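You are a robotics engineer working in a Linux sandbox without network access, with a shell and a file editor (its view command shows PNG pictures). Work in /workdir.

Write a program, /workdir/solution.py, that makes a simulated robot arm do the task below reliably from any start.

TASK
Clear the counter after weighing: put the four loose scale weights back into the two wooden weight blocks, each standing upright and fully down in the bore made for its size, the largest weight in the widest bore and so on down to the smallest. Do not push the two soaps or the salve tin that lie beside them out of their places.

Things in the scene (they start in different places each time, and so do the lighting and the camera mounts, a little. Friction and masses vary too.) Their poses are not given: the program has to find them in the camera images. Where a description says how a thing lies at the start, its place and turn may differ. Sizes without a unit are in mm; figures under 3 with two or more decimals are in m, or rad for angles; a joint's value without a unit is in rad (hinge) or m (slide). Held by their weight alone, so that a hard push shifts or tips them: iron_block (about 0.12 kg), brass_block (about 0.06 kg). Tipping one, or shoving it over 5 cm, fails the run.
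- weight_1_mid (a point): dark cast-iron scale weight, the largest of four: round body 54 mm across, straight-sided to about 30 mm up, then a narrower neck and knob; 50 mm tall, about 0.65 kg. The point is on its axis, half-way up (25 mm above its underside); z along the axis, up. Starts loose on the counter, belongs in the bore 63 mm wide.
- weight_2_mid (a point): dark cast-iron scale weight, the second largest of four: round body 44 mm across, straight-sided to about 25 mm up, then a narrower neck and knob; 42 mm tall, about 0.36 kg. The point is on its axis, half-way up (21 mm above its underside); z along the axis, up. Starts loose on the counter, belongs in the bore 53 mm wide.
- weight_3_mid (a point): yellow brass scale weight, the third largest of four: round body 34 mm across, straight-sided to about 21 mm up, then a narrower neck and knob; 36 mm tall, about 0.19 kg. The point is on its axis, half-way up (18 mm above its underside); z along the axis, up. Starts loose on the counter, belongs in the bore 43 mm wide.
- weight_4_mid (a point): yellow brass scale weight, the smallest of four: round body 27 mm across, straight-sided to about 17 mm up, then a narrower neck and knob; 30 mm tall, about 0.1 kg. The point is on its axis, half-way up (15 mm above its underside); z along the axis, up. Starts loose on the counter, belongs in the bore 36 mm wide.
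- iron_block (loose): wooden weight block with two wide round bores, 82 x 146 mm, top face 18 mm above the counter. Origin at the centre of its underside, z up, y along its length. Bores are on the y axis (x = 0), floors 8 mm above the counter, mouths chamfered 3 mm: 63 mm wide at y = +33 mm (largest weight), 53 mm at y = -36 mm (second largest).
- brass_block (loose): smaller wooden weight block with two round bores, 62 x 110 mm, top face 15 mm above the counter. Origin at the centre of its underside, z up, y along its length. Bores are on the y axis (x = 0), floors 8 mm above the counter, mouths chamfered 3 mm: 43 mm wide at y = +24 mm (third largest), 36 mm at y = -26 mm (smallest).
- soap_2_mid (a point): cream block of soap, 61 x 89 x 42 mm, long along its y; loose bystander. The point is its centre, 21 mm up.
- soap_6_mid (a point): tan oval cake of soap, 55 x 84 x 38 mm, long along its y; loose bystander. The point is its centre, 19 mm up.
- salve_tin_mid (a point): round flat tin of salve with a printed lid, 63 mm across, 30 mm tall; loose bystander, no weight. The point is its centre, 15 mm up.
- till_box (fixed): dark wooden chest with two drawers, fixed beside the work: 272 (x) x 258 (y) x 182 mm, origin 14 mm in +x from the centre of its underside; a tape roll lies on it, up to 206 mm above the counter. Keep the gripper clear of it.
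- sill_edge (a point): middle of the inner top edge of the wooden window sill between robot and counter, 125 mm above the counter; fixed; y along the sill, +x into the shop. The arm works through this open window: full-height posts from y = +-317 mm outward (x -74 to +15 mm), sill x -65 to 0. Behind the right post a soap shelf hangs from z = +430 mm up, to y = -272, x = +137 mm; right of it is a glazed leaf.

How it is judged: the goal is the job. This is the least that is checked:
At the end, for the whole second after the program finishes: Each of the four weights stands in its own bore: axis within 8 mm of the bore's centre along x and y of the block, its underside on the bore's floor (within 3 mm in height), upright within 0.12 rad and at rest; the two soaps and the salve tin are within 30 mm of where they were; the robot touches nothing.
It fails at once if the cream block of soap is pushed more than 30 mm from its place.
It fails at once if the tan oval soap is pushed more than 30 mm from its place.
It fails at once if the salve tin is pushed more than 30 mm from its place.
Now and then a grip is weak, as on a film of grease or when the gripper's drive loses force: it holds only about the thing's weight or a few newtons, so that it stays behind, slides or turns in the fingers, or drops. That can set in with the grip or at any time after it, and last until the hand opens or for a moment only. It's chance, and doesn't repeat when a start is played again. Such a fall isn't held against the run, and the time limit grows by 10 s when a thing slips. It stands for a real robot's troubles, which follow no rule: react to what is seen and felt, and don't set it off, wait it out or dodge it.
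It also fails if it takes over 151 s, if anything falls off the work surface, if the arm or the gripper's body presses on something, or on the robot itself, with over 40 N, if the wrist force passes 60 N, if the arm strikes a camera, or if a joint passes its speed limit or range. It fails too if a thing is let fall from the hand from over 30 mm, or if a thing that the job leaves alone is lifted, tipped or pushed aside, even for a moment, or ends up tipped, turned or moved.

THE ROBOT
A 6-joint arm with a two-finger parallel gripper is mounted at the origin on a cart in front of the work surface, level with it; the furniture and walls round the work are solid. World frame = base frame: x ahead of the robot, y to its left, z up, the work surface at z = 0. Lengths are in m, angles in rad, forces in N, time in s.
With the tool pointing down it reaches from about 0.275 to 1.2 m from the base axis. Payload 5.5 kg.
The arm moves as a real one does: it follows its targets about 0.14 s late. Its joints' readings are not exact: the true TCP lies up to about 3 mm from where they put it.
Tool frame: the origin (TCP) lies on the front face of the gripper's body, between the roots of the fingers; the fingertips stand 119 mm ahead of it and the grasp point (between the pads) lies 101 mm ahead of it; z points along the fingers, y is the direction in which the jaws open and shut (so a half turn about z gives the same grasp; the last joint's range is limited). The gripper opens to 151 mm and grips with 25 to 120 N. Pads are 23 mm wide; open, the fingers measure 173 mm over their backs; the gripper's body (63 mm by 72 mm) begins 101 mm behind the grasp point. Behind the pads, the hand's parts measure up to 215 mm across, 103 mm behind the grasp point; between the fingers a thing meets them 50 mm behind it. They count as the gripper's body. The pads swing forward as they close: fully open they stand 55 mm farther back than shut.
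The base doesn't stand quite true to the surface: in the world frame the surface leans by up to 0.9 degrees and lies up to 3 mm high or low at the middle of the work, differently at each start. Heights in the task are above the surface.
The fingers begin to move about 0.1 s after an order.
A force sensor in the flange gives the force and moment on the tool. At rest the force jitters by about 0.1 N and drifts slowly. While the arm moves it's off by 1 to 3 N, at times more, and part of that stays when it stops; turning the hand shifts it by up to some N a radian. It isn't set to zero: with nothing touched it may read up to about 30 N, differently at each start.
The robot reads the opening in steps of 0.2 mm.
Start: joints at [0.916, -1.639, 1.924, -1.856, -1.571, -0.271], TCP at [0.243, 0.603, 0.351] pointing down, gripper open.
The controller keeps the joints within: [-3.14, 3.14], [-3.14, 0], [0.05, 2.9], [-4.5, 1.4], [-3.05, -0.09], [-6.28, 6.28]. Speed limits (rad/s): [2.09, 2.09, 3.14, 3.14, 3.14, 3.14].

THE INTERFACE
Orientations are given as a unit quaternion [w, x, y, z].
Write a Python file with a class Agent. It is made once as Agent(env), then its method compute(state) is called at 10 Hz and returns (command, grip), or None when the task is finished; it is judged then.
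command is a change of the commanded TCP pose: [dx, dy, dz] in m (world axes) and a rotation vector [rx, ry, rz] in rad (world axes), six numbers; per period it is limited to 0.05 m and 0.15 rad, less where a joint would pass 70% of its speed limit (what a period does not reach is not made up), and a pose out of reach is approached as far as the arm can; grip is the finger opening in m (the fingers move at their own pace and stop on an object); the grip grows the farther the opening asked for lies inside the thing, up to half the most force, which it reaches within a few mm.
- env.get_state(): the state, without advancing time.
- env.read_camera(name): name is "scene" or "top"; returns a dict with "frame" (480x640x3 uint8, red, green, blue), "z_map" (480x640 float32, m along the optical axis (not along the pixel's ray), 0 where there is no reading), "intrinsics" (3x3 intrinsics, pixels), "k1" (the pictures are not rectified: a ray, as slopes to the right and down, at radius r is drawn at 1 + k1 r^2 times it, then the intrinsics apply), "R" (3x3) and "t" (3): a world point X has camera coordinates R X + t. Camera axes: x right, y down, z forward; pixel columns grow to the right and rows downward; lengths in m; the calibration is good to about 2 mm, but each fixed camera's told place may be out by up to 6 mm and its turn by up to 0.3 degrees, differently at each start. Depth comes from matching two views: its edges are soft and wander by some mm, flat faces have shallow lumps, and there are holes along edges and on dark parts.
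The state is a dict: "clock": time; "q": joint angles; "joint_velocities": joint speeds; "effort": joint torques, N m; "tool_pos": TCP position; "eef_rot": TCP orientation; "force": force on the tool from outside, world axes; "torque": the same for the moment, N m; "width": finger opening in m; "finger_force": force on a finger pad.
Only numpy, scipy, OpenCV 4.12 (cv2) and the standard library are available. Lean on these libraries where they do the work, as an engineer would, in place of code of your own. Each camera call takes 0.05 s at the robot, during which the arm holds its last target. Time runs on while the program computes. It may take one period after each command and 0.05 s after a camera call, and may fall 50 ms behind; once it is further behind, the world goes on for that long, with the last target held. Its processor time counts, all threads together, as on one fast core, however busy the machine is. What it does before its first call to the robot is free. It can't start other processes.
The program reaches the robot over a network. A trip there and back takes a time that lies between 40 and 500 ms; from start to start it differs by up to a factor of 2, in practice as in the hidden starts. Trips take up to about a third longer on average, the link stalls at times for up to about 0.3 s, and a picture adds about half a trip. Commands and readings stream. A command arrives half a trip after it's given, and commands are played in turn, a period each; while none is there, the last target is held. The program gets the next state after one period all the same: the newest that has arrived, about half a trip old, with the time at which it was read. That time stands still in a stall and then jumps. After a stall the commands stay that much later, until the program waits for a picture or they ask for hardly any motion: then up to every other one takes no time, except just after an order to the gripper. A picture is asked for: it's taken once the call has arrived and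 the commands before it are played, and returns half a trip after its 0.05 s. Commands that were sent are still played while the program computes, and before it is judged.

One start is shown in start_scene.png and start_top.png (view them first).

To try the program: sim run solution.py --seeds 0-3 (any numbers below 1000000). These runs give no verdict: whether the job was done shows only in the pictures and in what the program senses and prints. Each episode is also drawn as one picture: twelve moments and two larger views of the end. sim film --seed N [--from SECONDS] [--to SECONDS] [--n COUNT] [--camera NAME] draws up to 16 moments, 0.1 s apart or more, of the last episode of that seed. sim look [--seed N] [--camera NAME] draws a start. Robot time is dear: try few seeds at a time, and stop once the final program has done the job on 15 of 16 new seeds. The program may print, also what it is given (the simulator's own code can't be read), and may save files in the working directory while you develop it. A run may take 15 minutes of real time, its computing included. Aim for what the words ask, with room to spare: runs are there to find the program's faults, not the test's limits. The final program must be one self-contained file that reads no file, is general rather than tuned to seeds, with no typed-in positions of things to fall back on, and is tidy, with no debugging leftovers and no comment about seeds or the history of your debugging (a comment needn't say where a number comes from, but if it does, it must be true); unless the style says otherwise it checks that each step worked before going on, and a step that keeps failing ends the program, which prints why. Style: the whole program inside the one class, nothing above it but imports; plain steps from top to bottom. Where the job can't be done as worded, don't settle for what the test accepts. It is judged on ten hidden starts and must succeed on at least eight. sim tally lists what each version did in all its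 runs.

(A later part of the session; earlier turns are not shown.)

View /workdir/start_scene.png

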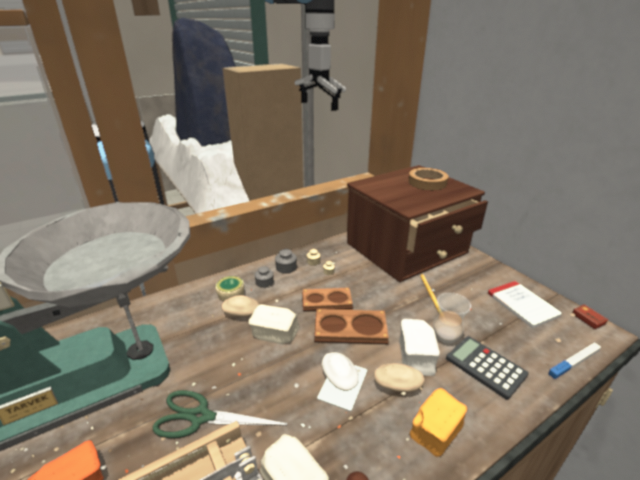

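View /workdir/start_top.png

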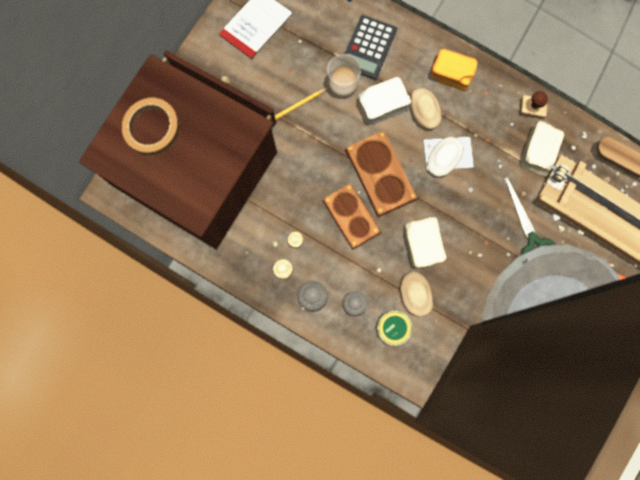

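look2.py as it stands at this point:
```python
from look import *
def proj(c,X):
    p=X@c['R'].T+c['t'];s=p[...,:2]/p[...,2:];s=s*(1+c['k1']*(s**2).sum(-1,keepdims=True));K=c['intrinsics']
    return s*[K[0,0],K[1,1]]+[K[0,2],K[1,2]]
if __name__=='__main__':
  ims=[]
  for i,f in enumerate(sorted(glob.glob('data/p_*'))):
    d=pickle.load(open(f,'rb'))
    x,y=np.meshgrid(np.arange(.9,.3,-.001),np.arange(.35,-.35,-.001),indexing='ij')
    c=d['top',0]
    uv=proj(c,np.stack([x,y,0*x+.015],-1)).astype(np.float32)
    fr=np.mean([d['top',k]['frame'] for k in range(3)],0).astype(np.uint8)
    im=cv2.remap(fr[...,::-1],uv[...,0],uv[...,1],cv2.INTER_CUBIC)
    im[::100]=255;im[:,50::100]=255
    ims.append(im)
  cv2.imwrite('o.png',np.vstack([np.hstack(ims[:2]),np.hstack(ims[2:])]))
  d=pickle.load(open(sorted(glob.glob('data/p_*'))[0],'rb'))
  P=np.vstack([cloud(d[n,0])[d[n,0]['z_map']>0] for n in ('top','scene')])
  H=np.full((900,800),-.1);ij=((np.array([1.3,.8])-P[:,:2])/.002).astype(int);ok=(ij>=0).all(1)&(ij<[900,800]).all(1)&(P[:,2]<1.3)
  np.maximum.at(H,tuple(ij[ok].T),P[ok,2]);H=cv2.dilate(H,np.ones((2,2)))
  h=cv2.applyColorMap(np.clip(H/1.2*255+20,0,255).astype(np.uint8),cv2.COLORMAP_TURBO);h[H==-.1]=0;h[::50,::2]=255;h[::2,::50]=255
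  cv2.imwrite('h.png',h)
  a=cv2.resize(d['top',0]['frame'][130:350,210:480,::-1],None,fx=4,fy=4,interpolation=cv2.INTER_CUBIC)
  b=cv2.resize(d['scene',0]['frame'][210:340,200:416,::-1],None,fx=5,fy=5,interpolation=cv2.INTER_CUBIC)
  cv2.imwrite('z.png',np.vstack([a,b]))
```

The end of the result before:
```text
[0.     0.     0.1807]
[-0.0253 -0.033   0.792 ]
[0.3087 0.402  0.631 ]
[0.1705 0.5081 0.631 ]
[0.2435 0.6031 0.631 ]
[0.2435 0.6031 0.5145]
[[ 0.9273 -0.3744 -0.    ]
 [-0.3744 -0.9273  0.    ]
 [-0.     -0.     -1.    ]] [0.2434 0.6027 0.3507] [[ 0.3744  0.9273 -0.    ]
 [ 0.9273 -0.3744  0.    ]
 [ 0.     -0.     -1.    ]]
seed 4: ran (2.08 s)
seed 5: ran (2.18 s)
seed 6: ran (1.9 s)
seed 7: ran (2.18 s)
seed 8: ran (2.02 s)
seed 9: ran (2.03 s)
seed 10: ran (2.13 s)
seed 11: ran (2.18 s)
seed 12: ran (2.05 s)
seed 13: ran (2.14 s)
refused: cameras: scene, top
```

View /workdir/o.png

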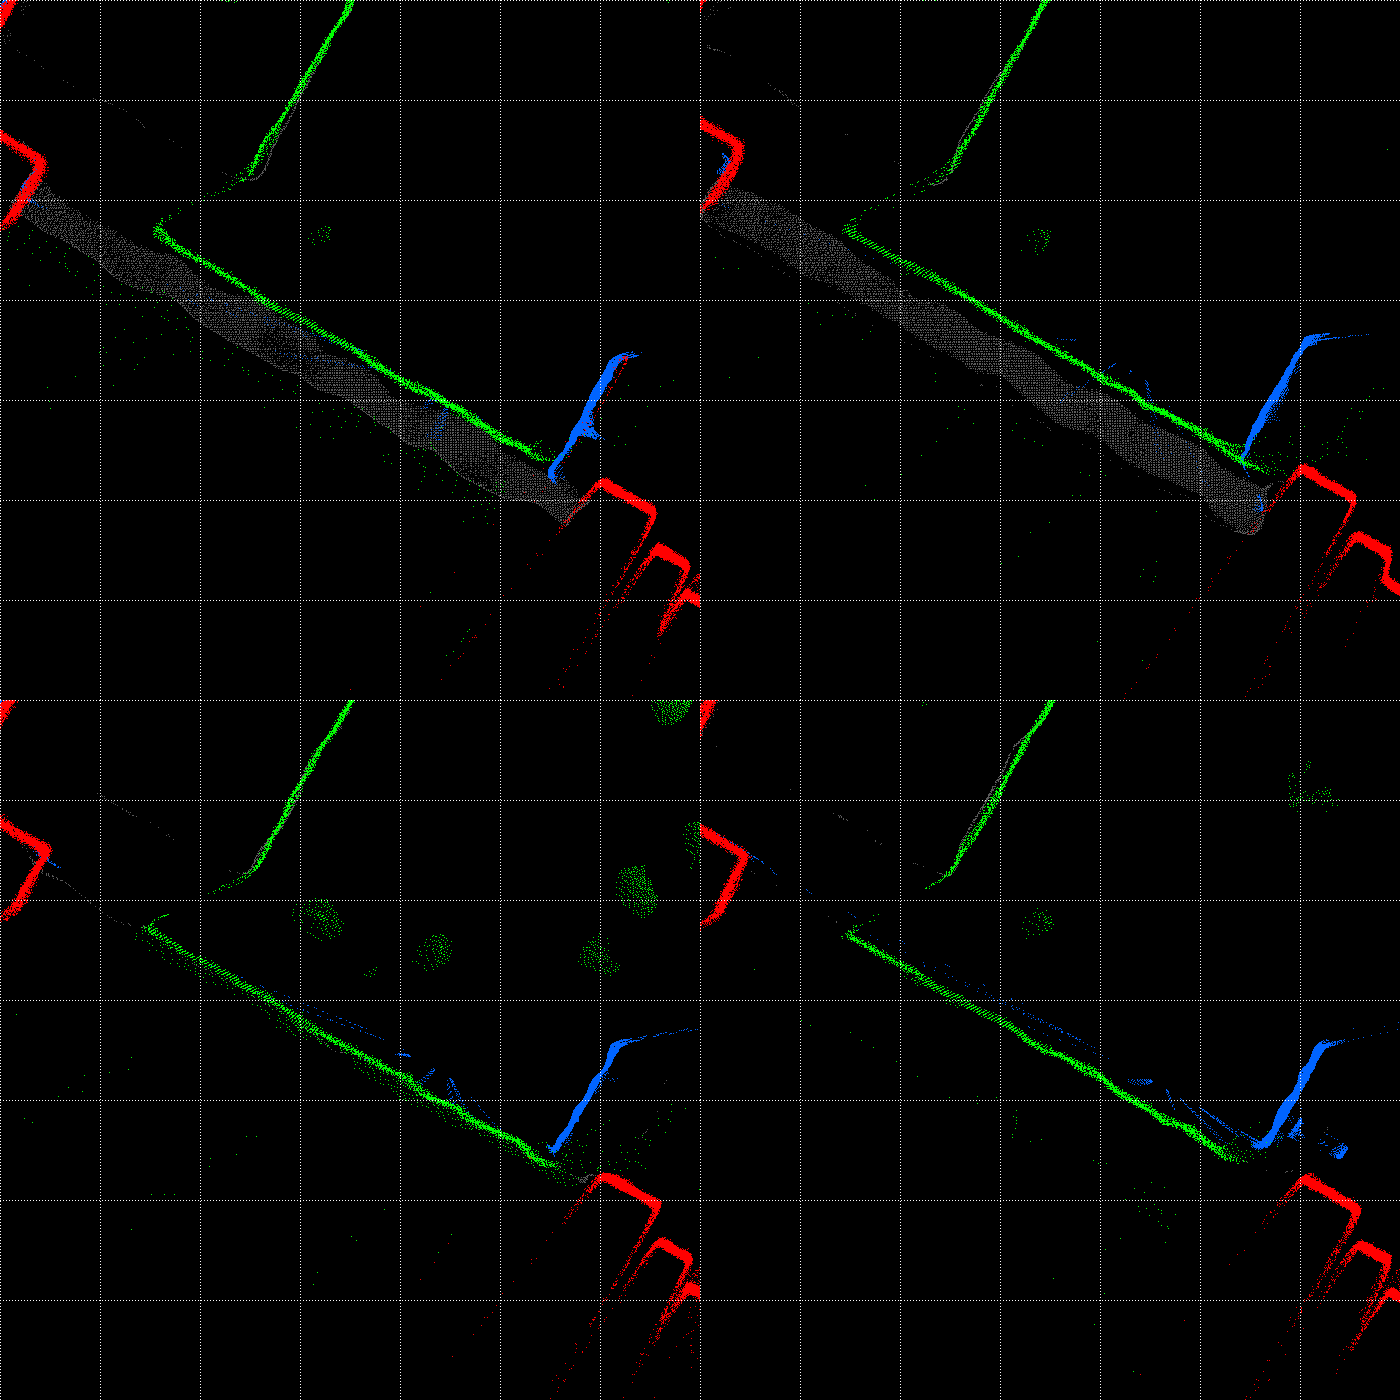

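```bash
cd /workdir; cat > look3.py <<'E'
from look2 import *
ims=[]
for i,f in enumerate(sorted(glob.glob('data/p_*'))[2:]):
    d=pickle.load(open(f,'rb'))
    x,y=np.meshgrid(np.arange(.85,.35,-.00125),np.arange(.3,-.25,-.00125),indexing='ij')
    c=d['top',0]
    uv=proj(c,np.stack([x,y,0*x+.015],-1)).astype(np.float32)
    im=cv2.remap(c['frame'][...,::-1],uv[...,0],uv[...,1],cv2.INTER_CUBIC)
    im[40::80,::3]=255;im[::3,::80]=255
    ims.append(im)
    P=cloud(c)[c['z_map']>0]; s=(P[:,0]-.38)*.866-(P[:,1]-.175)*.5; t=(P[:,0]-.38)*.5+(P[:,1]-.175)*.866
    m=(abs(t)<.2)&(P[:,2]>.3)&(s<.05)
    print(np.histogram(P[m,2],np.arange(.3,1.4,.05))[0], np.percentile(s[m],[5,50,95]))
cv2.imwrite('o.png',np.vstack([np.hstack(ims[k:k+4]) for k in (0,4,8)]))
E
python3 look3.py
```

View /workdir/o.png

```text
[   17    11    15     9    15    13    11    15    16    16    14    17
    24    18    32    44   299  1659  5314 54093     0] [-0.0121  0.0085  0.0164]
[    1     3     3    11     8     7    10    12     8    17    15    24
    28    30    29    43   290  1208  3755 63313     0] [-0.0236  0.0018  0.0132]
[   12    12     9    12    11    12    15    18    19    23    25    25
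    30    30    39    65   415  2625  7352 46615     0] [-0.0119  0.012   0.0188]
[    2     3     5     4     9     3    10     8    14     6    14    11
    19    22    26    33   519  5475 10217 21020     0] [-0.0024  0.0113  0.0126]
[    4     3     2     4     3     5     5     4     5     7     3    12
    13    15    19    24    30    56   699 78553     0] [-0.0281 -0.0005  0.0139]
[    8     7     4     6     5     2     5     7     3     7     8    11
    13    18    34    52   596  5124 10805 32307     0] [-0.015   0.0024  0.0045]
[    8     1     7     2     5     4     9     7    13    13    14    21
    26    22    36    52   222  1317  4176 56213     0] [-0.0119  0.0129  0.0234]
[    0     0     0     0     0     0     3     7     6     6    10     9
    11     9    20    21    24    51   545 94288     0] [-0.0295 -0.0024  0.0118]
[    6    11     8    12     6    15    10    11    11    16    15    20
    18    22    28    35    46    82   634 90859     0] [-0.0276  0.0013  0.0163]
[    5     5     8     6     4    14     7     9    10    12    15    13
    22    23    26    31   139   591  1923 62024     0] [-0.0371 -0.0165 -0.0062]
[    6     7     5     6     4     7     7    11     9     8    13    14
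    18    26    39    50   296  1609  4936 54980     0] [-0.048  -0.0225 -0.0113]
[    9     9     4     6    11     9     8    13    20    18    20    26
    27    34    42    59   607  6701 12416 24117     0] [0.0019 0.0169 0.018 ]
```

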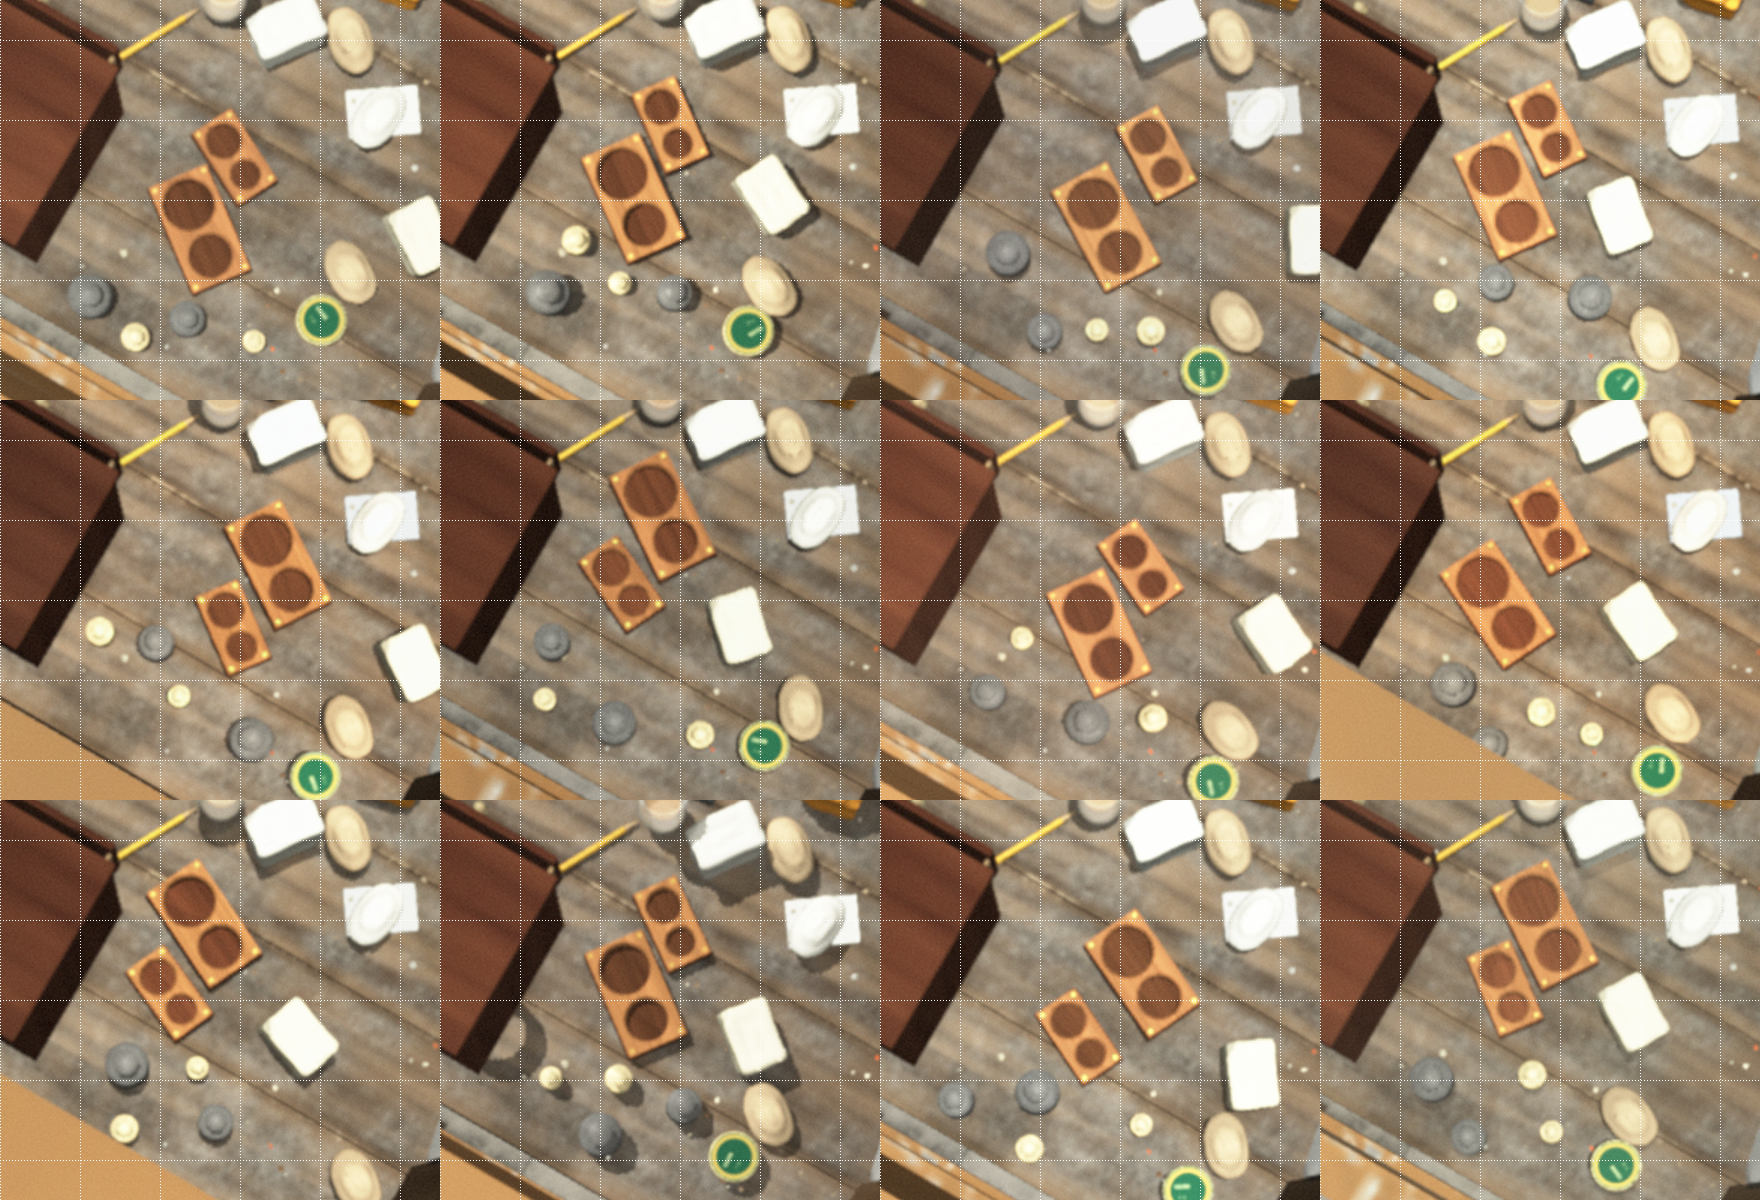

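```bash
cd /workdir; cat > look4.py <<'E'
from look2 import *
rows=[]
fs=sorted(glob.glob('data/p_*'))
for i in (3,9,11,13):
    d=pickle.load(open(fs[i],'rb'));row=[]
    for n in ('top','scene'):
        c=d[n,0];u,v=proj(c,np.array([.53,.05,0])).astype(int)
        w=100 if n=='top' else 66
        f=np.mean([d[n,k]['frame'] for k in range(2)],0)[v-w:v+w,u-w:u+w].astype(np.float32)
        f=cv2.resize(f,(330,330),interpolation=cv2.INTER_CUBIC);L=np.log(np.maximum(f,0)+8)
        cm=lambda a,lo,hi:cv2.applyColorMap(np.clip((a-lo)/(hi-lo)*255,0,255).astype(np.uint8),cv2.COLORMAP_TURBO)
        row+=[np.clip(f[...,::-1],0,255).astype(np.uint8),cm(L[...,0]-L[...,2],-.15,.5),cm(L[...,0]-L[...,1],-.1,.4)]
    rows.append(np.hstack(row))
cv2.imwrite('o.png',np.vstack(rows))
E
python3 look4.py
```

View /workdir/o.png

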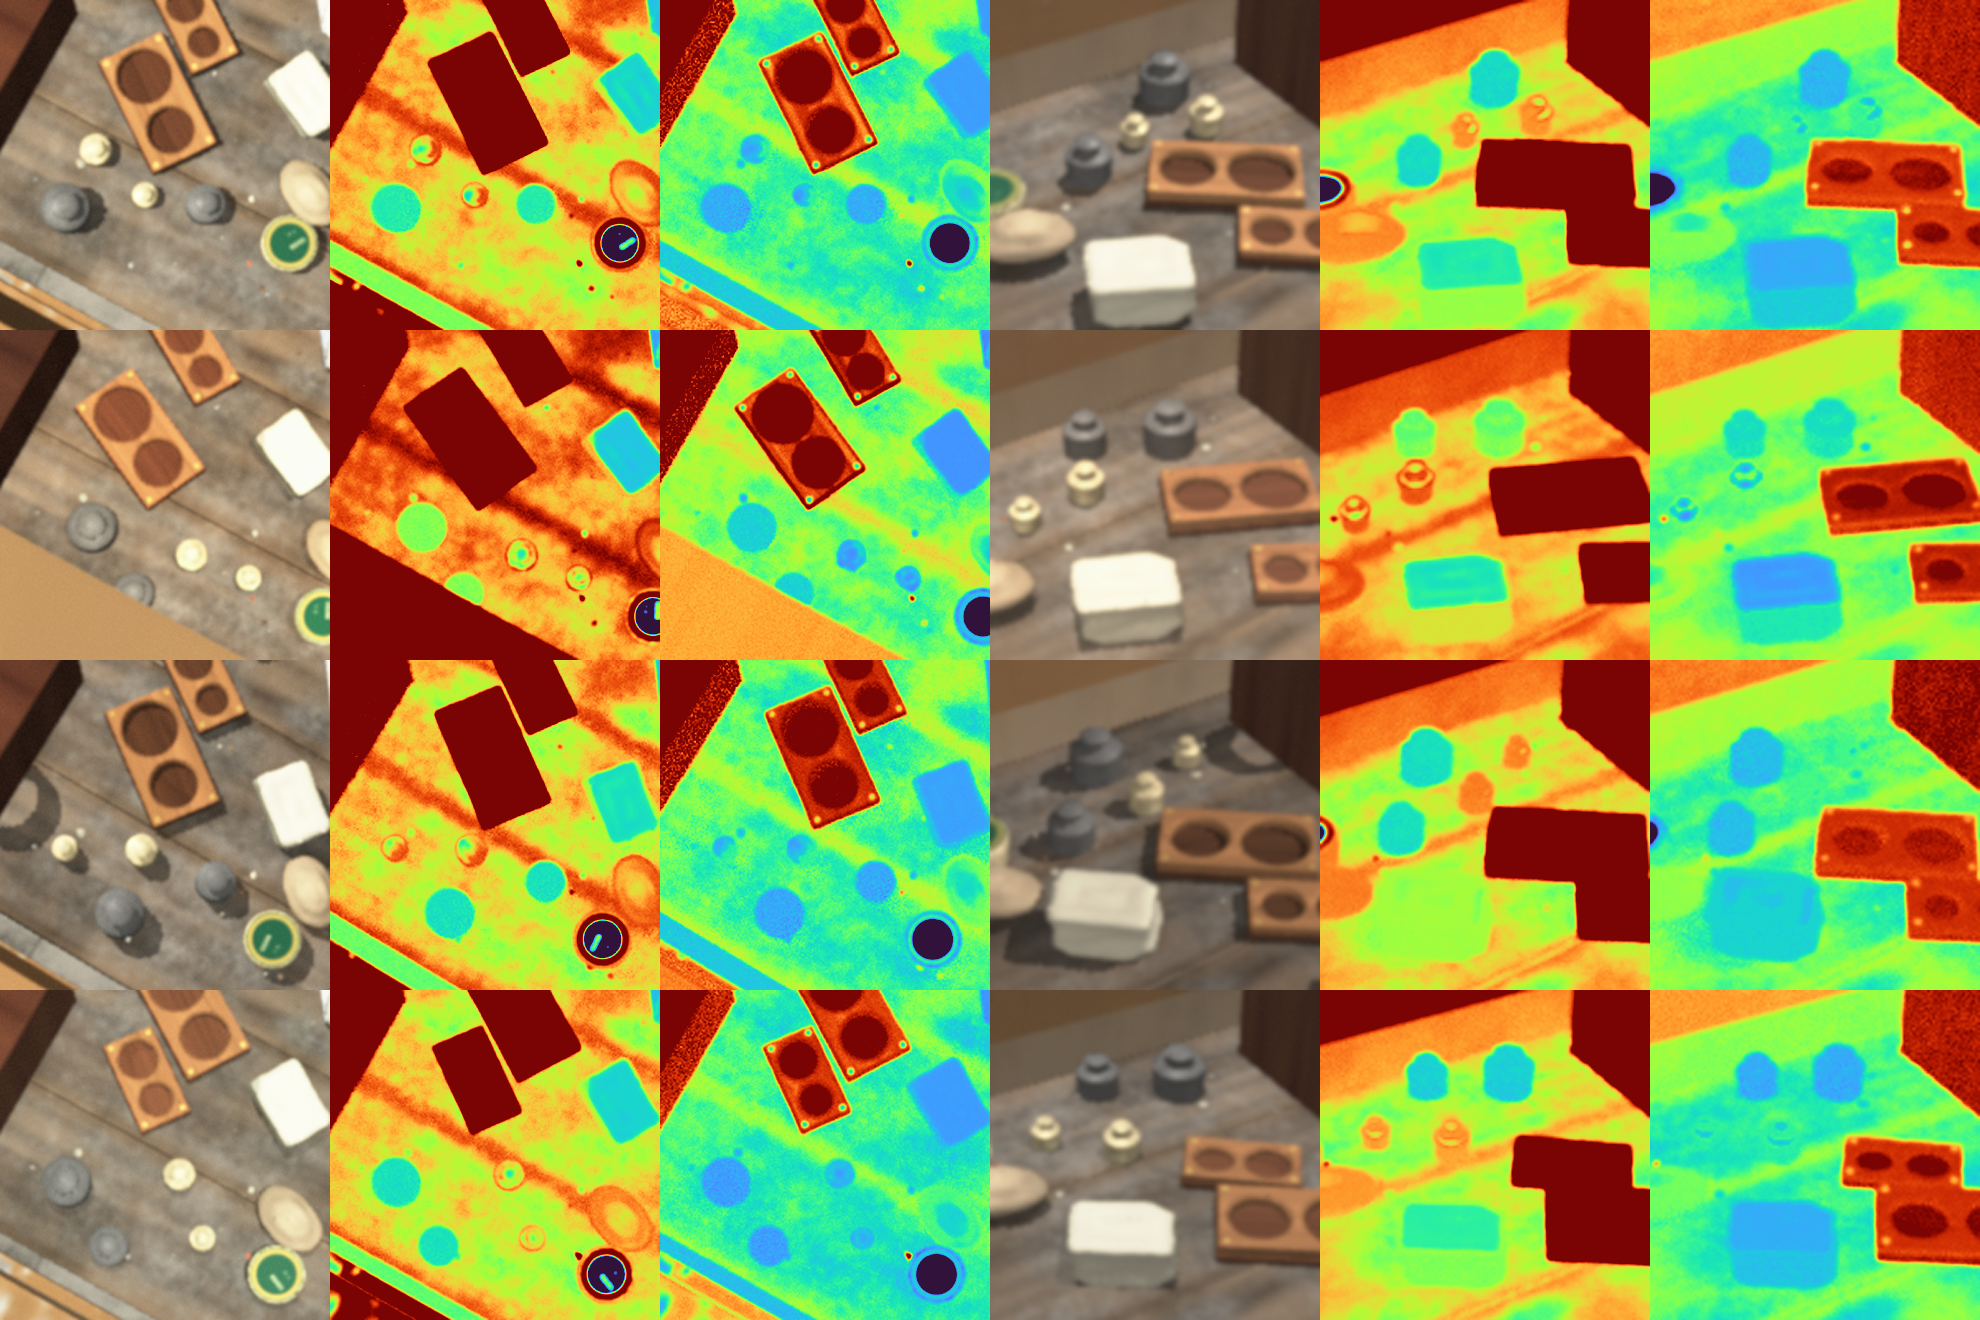

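```bash
cd /workdir; cat > per.py <<'E'
import cv2
import numpy as np
from scipy import ndimage, optimize
from scipy.spatial.transform import Rotation


class Agent:
    # name, metal, radius, height of the straight side, full height, block, bore's y in the block
    WEIGHTS = [
        dict(metal="iron", radius=0.027, side=0.030, height=0.050, block=0, bore=0.033),
        dict(metal="iron", radius=0.022, side=0.025, height=0.042, block=0, bore=-0.036),
        dict(metal="brass", radius=0.017, side=0.021, height=0.036, block=1, bore=0.024),
        dict(metal="brass", radius=0.0135, side=0.017, height=0.030, block=1, bore=-0.026),
    ]
    BLOCKS = [np.array([0.082, 0.146, 0.018]), np.array([0.062, 0.110, 0.015])]
    BORE_FLOOR, BORE_PLAY = 0.008, 0.0045
    ZONE = np.array([[0.02, -0.33], [0.56, 0.25]])
    KNOB=[.72,.70,.5,.88,.3]

    def __init__(self, env):
        self.env = env
        self.rays = {}

    def photograph(self, name, count):
        shots = [self.env.read_camera(name) for _ in range(count)]
        shot = shots[0]
        if name not in self.rays:
            pixels = np.mgrid[:640, :480].T.reshape(-1, 1, 2).astype(float)
            slopes = cv2.undistortPoints(pixels, np.array(shot["intrinsics"]), np.array([shot["k1"], 0, 0, 0]))
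            self.rays[name] = np.dstack([slopes.reshape(480, 640, 2), np.ones((480, 640))])
        depths = np.array([s["z_map"] for s in shots])
        depth = depths.sum(0) / np.maximum((depths > 0).sum(0), 1)
        depth = cv2.medianBlur(depth.astype(np.float32), 3)
        return dict(name=name, K=np.array(shot["intrinsics"]), k1=shot["k1"], R=np.array(shot["R"]), t=np.array(shot["t"]),
                    depth=depth, rgb=np.mean([s["frame"] for s in shots], 0).astype(np.float32))

    def cloud(self, view):
        points = (self.rays[view["name"]] * view["depth"][..., None] - view["t"]) @ view["R"]
        points[view["depth"] == 0] = np.nan
        return points

    @staticmethod
    def project(view, points):
        p = points @ view["R"].T + view["t"]
        slopes = p[..., :2] / p[..., 2:]
        slopes *= 1 + view["k1"] * (slopes ** 2).sum(-1, keepdims=True)
        return slopes * np.diag(view["K"])[:2] + view["K"][:2, 2]

    @staticmethod
    def sample(image, pixels):
        return ndimage.map_coordinates(image, [pixels[..., 1], pixels[..., 0]], order=1)

    @staticmethod
    def reframe(view, rotation, origin):
        """Express a camera's pose in the frame whose axes and origin are given."""
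        view["t"] = view["t"] + view["R"] @ origin
        view["R"] = view["R"] @ rotation

    @staticmethod
    def turn(angle):
        return Rotation.from_euler("z", angle).as_matrix()

    def grid(self, step):
        return np.stack(np.meshgrid(*[np.arange(*span, step) for span in self.ZONE.T], indexing="ij"), -1)

    @staticmethod
    def at_height(xy, z):
        return np.concatenate([xy, np.broadcast_to(z, xy.shape[:-1])[..., None]], -1)

    def in_zone(self, points):
        return ((points[..., :2] > self.ZONE[0]) & (points[..., :2] < self.ZONE[1])).all(-1)

    def find_window(self, scene):
        points = self.cloud(scene).reshape(-1, 3)
        points = points[np.hypot(points[:, 0], points[:, 1]) < 0.9]
        face = points[(points[:, 2] > 0.06) & (points[:, 2] < 0.11), :2]
        cells = np.unique(np.round(face / 0.004), axis=0).astype(np.float32)
        _, distance, angle = cv2.HoughLinesPointSet(cells[:, None], 1, 20, 20, 150, 2, -np.pi / 2, np.pi / 2, 0.01)[0, 0]
        face = face[abs(face @ [np.cos(angle), np.sin(angle)] - distance * 0.004) < 0.012]
        dx, dy, x, y = cv2.fitLine(face.astype(np.float32), cv2.DIST_L1, 0, 1e-4, 1e-4).ravel()
        axes = self.turn(np.arctan(-dx / dy))
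        local = (points - [x, y, 0]) @ axes
        posts = np.sort(local[(abs(local[:, 0] - 0.015) < 0.012) & (abs(local[:, 2] - 0.36) < 0.05), 1])
        gap = np.argmax(posts[20:] - posts[:-20])
        left, right = posts[posts > 0][10], posts[posts < 0][-10]
        print('gap', left-right, np.degrees(np.arctan(-dx / dy)), [x, y, 0] + axes[:, 1] * (left + right) / 2)
        return axes, [x, y, 0] + axes[:, 1] * (left + right) / 2

    def level(self, view):
        points = self.cloud(view)[::3, ::3].reshape(-1, 3)
        points = points[self.in_zone(points) & (abs(points[:, 2]) < 0.025)]
        rows = self.at_height(points[:, :2], 1.0)
        plane = np.array([0, 0, np.median(points[:, 2])])
        for band in (0.008, 0.006, 0.005, 0.004, 0.004, 0.004):
            flat = abs(rows @ plane - points[:, 2]) < band
            plane = np.linalg.lstsq(rows[flat], points[flat, 2], rcond=None)[0]
        self.reframe(view, Rotation.from_rotvec([plane[1], -plane[0], 0]).as_matrix(), np.array([0, 0, plane[2]]))
        return plane

    def register(self, top, scene):
        step = 0.002
        floor = self.at_height(self.grid(step), 0.0)
        pictures, bare = [], True
        for view in (top, scene):
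            pixels = self.project(view, floor)
            flat = abs(self.sample(np.nan_to_num(self.cloud(view)[..., 2], nan=1), pixels)) < 0.007
            flat = ndimage.binary_erosion(flat, iterations=3).astype(np.float32)
            tint = self.sample(np.log((view["rgb"][..., 0] + 8) / (view["rgb"][..., 2] + 8)), pixels)
            fine, coarse = [cv2.GaussianBlur(tint * flat, (0, 0), s) / (cv2.GaussianBlur(flat, (0, 0), s) + 1e-3) for s in (1.2, 8)]
            pictures.append(np.clip(fine - coarse, -0.08, 0.08) * flat)
        reach = 15
        match = cv2.matchTemplate(pictures[0], pictures[1][reach:-reach, reach:-reach], cv2.TM_CCORR_NORMED)
        column, row = cv2.minMaxLoc(match)[3]
        warp = np.array([[1, 0, column - reach], [0, 1, row - reach]], np.float32)
        q, warp = cv2.findTransformECC(pictures[1], pictures[0], warp, cv2.MOTION_EUCLIDEAN, (3, 30, 1e-4), None, 1)
        q2,w2=cv2.findTransformECC(pictures[1], pictures[0], warp.copy(), cv2.MOTION_AFFINE, (3, 30, 1e-4), None, 1)
        rotation = self.turn(np.arcsin(warp[0, 1]))
        corner = np.append(self.ZONE[0], 0)
        shift = corner + np.append(warp[::-1, 2], 0) * step - rotation @ corner
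        print('ecc',q,q2,np.degrees(warp[0,1]),shift,(w2[:,:2]-warp[:,:2]).ravel())
        self.reframe(top, rotation, shift)
        return shift

    def paint(self, view):
        """Add maps, from 0 to 1, of how much each pixel looks like iron, brass or block wood."""
        points = self.cloud(view)
        view["points"] = points
        logs = np.log(cv2.GaussianBlur(view["rgb"], (0, 0), 0.5) + 8)
        counter = self.in_zone(points) & (abs(points[..., 2]) < 0.004)
        red, green, blue = np.moveaxis(logs - np.median(logs[counter], 0), -1, 0)
        ramp = lambda value, low, high: np.clip((value - low) / (high - low), 0, 1)
        glare = ramp(view["rgb"][..., 1], 205, 235)
        view["iron"] = ramp(blue - red, 0.04, 0.19) * (1 - ramp(green, 0.35, 0.55))
        view["brass"] = np.maximum(ramp(2 * green - red - blue, 0.02, 0.15) * (1 - ramp(red - green, 0.03, 0.12)), glare)
        view["wood"] = ramp(red - green, 0.05, 0.23)
        view["light"] = red
        view["open"] = 1 - ndimage.maximum_filter(points[..., 2] > 0.15, 7).astype(np.float32)
E
cat > t1.py <<'E'
import pickle,glob,sys,time,numpy as np,cv2
np.set_printoptions(precision=4,suppress=True,linewidth=200)
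from per import Agent
class Env:
    def __init__(s,f): s.d=pickle.load(open(f,'rb'));s.k=0
    def read_camera(s,n): s.k+=1; return s.d[n,s.k%2]
def setup(f):
    a=Agent(Env(f));top,sc=a.photograph('top',2),a.photograph('scene',2)
    ax,o=a.find_window(sc)
    for v in (top,sc): a.reframe(v,ax,o);print('plane',a.level(v))
    a.register(top,sc)
    for v in (top,sc): a.paint(v)
    return a,top,sc
if __name__=='__main__':
  rows=[]
  for i,f in enumerate(sorted(glob.glob('data/p_*'))):
    t=time.time();a,top,sc=setup(f);print(i,time.time()-t)
    row=[]
    for c in (top,sc):
        u,v=a.project(c,np.array([.22,-.05,0])).astype(int);w=125 if c is top else 90
        im=np.dstack([c['iron'],c['brass'],c['wood']])[v-w:v+w,u-w:u+w]
        row.append(cv2.resize((im*255).astype(np.uint8),(330,330)))
    rows.append(np.hstack(row))
  cv2.imwrite('o.png',np.vstack([np.hstack(rows[k:k+3]) for k in (2,5,8,11)]))
E
python3 t1.py
```

View /workdir/o.png

```text
gap 0.6376874657430419 -30.349455 [0.3718 0.1839 0.    ]
plane [ 0.0153  0.0039 -0.0046]
plane [ 0.0161  0.0094 -0.0081]
ecc 0.6200255395526696 0.6213590162924898 0.019711753 [ 0.0029 -0.0053  0.    ] [ 0.0028 -0.0036 -0.001   0.0021]
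0 0.6389086246490479
gap 0.6381883360743605 -30.053886 [0.3754 0.1875 0.    ]
plane [-0.0128 -0.0066 -0.0042]
plane [-0.0107 -0.0029  0.0002]
ecc 0.6524643057351904 0.6524124964354318 -0.09408666 [-0.0072  0.0021  0.    ] [ 0.0021 -0.0008 -0.0001  0.0013]
1 0.44530415534973145
gap 0.6363227335217304 -30.143217 [0.3734 0.1857 0.    ]
plane [-0.0051  0.004   0.0079]
plane [-0.0085  0.0081  0.0134]
ecc 0.6324231486764659 0.6338731406605521 -0.12937161 [0.0038 0.0015 0.    ] [ 0.0024 -0.0023 -0.0008 -0.0005]
2 0.41675543785095215
gap 0.6345049229898225 -30.246897 [0.3695 0.1862 0.    ]
plane [-0.0022  0.0129 -0.0038]
plane [-0.0005  0.0158  0.0003]
ecc 0.6446755774719248 0.6539810147406266 -0.18474801 [0.0098 0.0015 0.    ] [ 0.0073 -0.0019 -0.0009  0.0034]
3 0.5127246379852295
gap 0.6382331202296498 -30.090004 [0.3752 0.1904 0.    ]
plane [-0.0095 -0.0059  0.0094]
plane [-0.0073 -0.0005  0.0057]
ecc 0.6138952306565999 0.6172809823454029 0.04934772 [ 0.0016 -0.004   0.    ] [-0.001  -0.0019 -0.001  -0.0054]
4 0.527780294418335
gap 0.6399459773544219 -30.285658 [0.3685 0.1902 0.    ]
plane [-0.0087 -0.0064  0.0041]
plane [-0.008  -0.0093  0.0059]
ecc 0.6866141694635589 0.6924546021698273 -0.4489154 [-0.0011  0.0018  0.    ] [-0.0053 -0.0012 -0.0003 -0.0048]
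5 0.4360358715057373
gap 0.6342860443625424 -30.043833 [0.3746 0.1804 0.    ]
plane [-0.0085  0.0108  0.003 ]
plane [-0.0046  0.0094  0.0026]
ecc 0.6829257973141291 0.6841018109603477 -0.33561364 [-0.004   0.0012  0.    ] [ 0.0019 -0.0027 -0.0009 -0.0008]
6 0.47103190422058105
gap 0.6363859808486128 -30.120773 [0.369  0.1881 0.    ]
plane [0.0015 0.019  0.003 ]
plane [-0.0005  0.0152  0.0006]
ecc 0.6878562282976672 0.6914975395752662 0.2288633 [ 0.0061 -0.0028  0.    ] [-0.0011 -0.0047 -0.0017 -0.0024]
7 0.45401477813720703
gap 0.6378054057487438 -30.319956 [0.3746 0.1952 0.    ]
plane [-0.0143  0.0035  0.0022]
plane [-0.0105  0.0011  0.0057]
ecc 0.6309731751351071 0.6325643029109099 0.071932495 [ 0.0015 -0.0051  0.    ] [-0.0016 -0.0019 -0.0008 -0.0041]
8 0.5424294471740723
gap 0.6344497321089597 -30.143942 [0.3778 0.189  0.    ]
plane [-0.0082 -0.0029 -0.0016]
plane [ 0.0022 -0.0032 -0.0041]
ecc 0.610613960432262 0.613880245658078 -0.12406963 [-0.001  -0.0057  0.    ] [ 0.0013 -0.0043 -0.0009  0.0044]
9 0.5616447925567627
gap 0.633222975436098 -30.10977 [0.3741 0.1898 0.    ]
plane [-0.007  -0.0067  0.0068]
plane [-0.0055 -0.0054  0.0055]
ecc 0.6285776785648614 0.6315207782865853 -0.25522423 [0.0074 0.0054 0.    ] [ 0.0012 -0.0061 -0.0017 -0.0011]
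10 0.591747522354126
gap 0.6372049026864248 -30.08428 [0.368  0.1879 0.    ]
plane [ 0.0084 -0.0035 -0.011 ]
plane [ 0.0078 -0.0036 -0.0047]
ecc 0.6695266290360425 0.6727660896299831 -0.12844682 [-0.0005 -0.0007  0.    ] [ 0.0027 -0.0012 -0.0004  0.0026]
11 0.5552487373352051
gap 0.6349858213767996 -29.83335 [0.3761 0.1848 0.    ]
plane [0.0135 0.0027 0.0028]
plane [ 0.0154 -0.0023 -0.0026]
ecc 0.6584840303606561 0.6626450245187124 -0.18384986 [-0.0051  0.004   0.    ] [ 0.0036 -0.0045 -0.0008  0.0052]
12 0.553001880645752
gap 0.6384459615537468 -30.011368 [0.3696 0.1926 0.    ]
plane [-0.0056  0.0032  0.0013]
plane [-0.0066  0.0002 -0.0005]
ecc 0.6504270819407818 0.6509194584930738 0.019479332 [0.0084 0.0004 0.    ] [ 0.0015 -0.002  -0.0009 -0.0002]
13 0.5413980484008789
```

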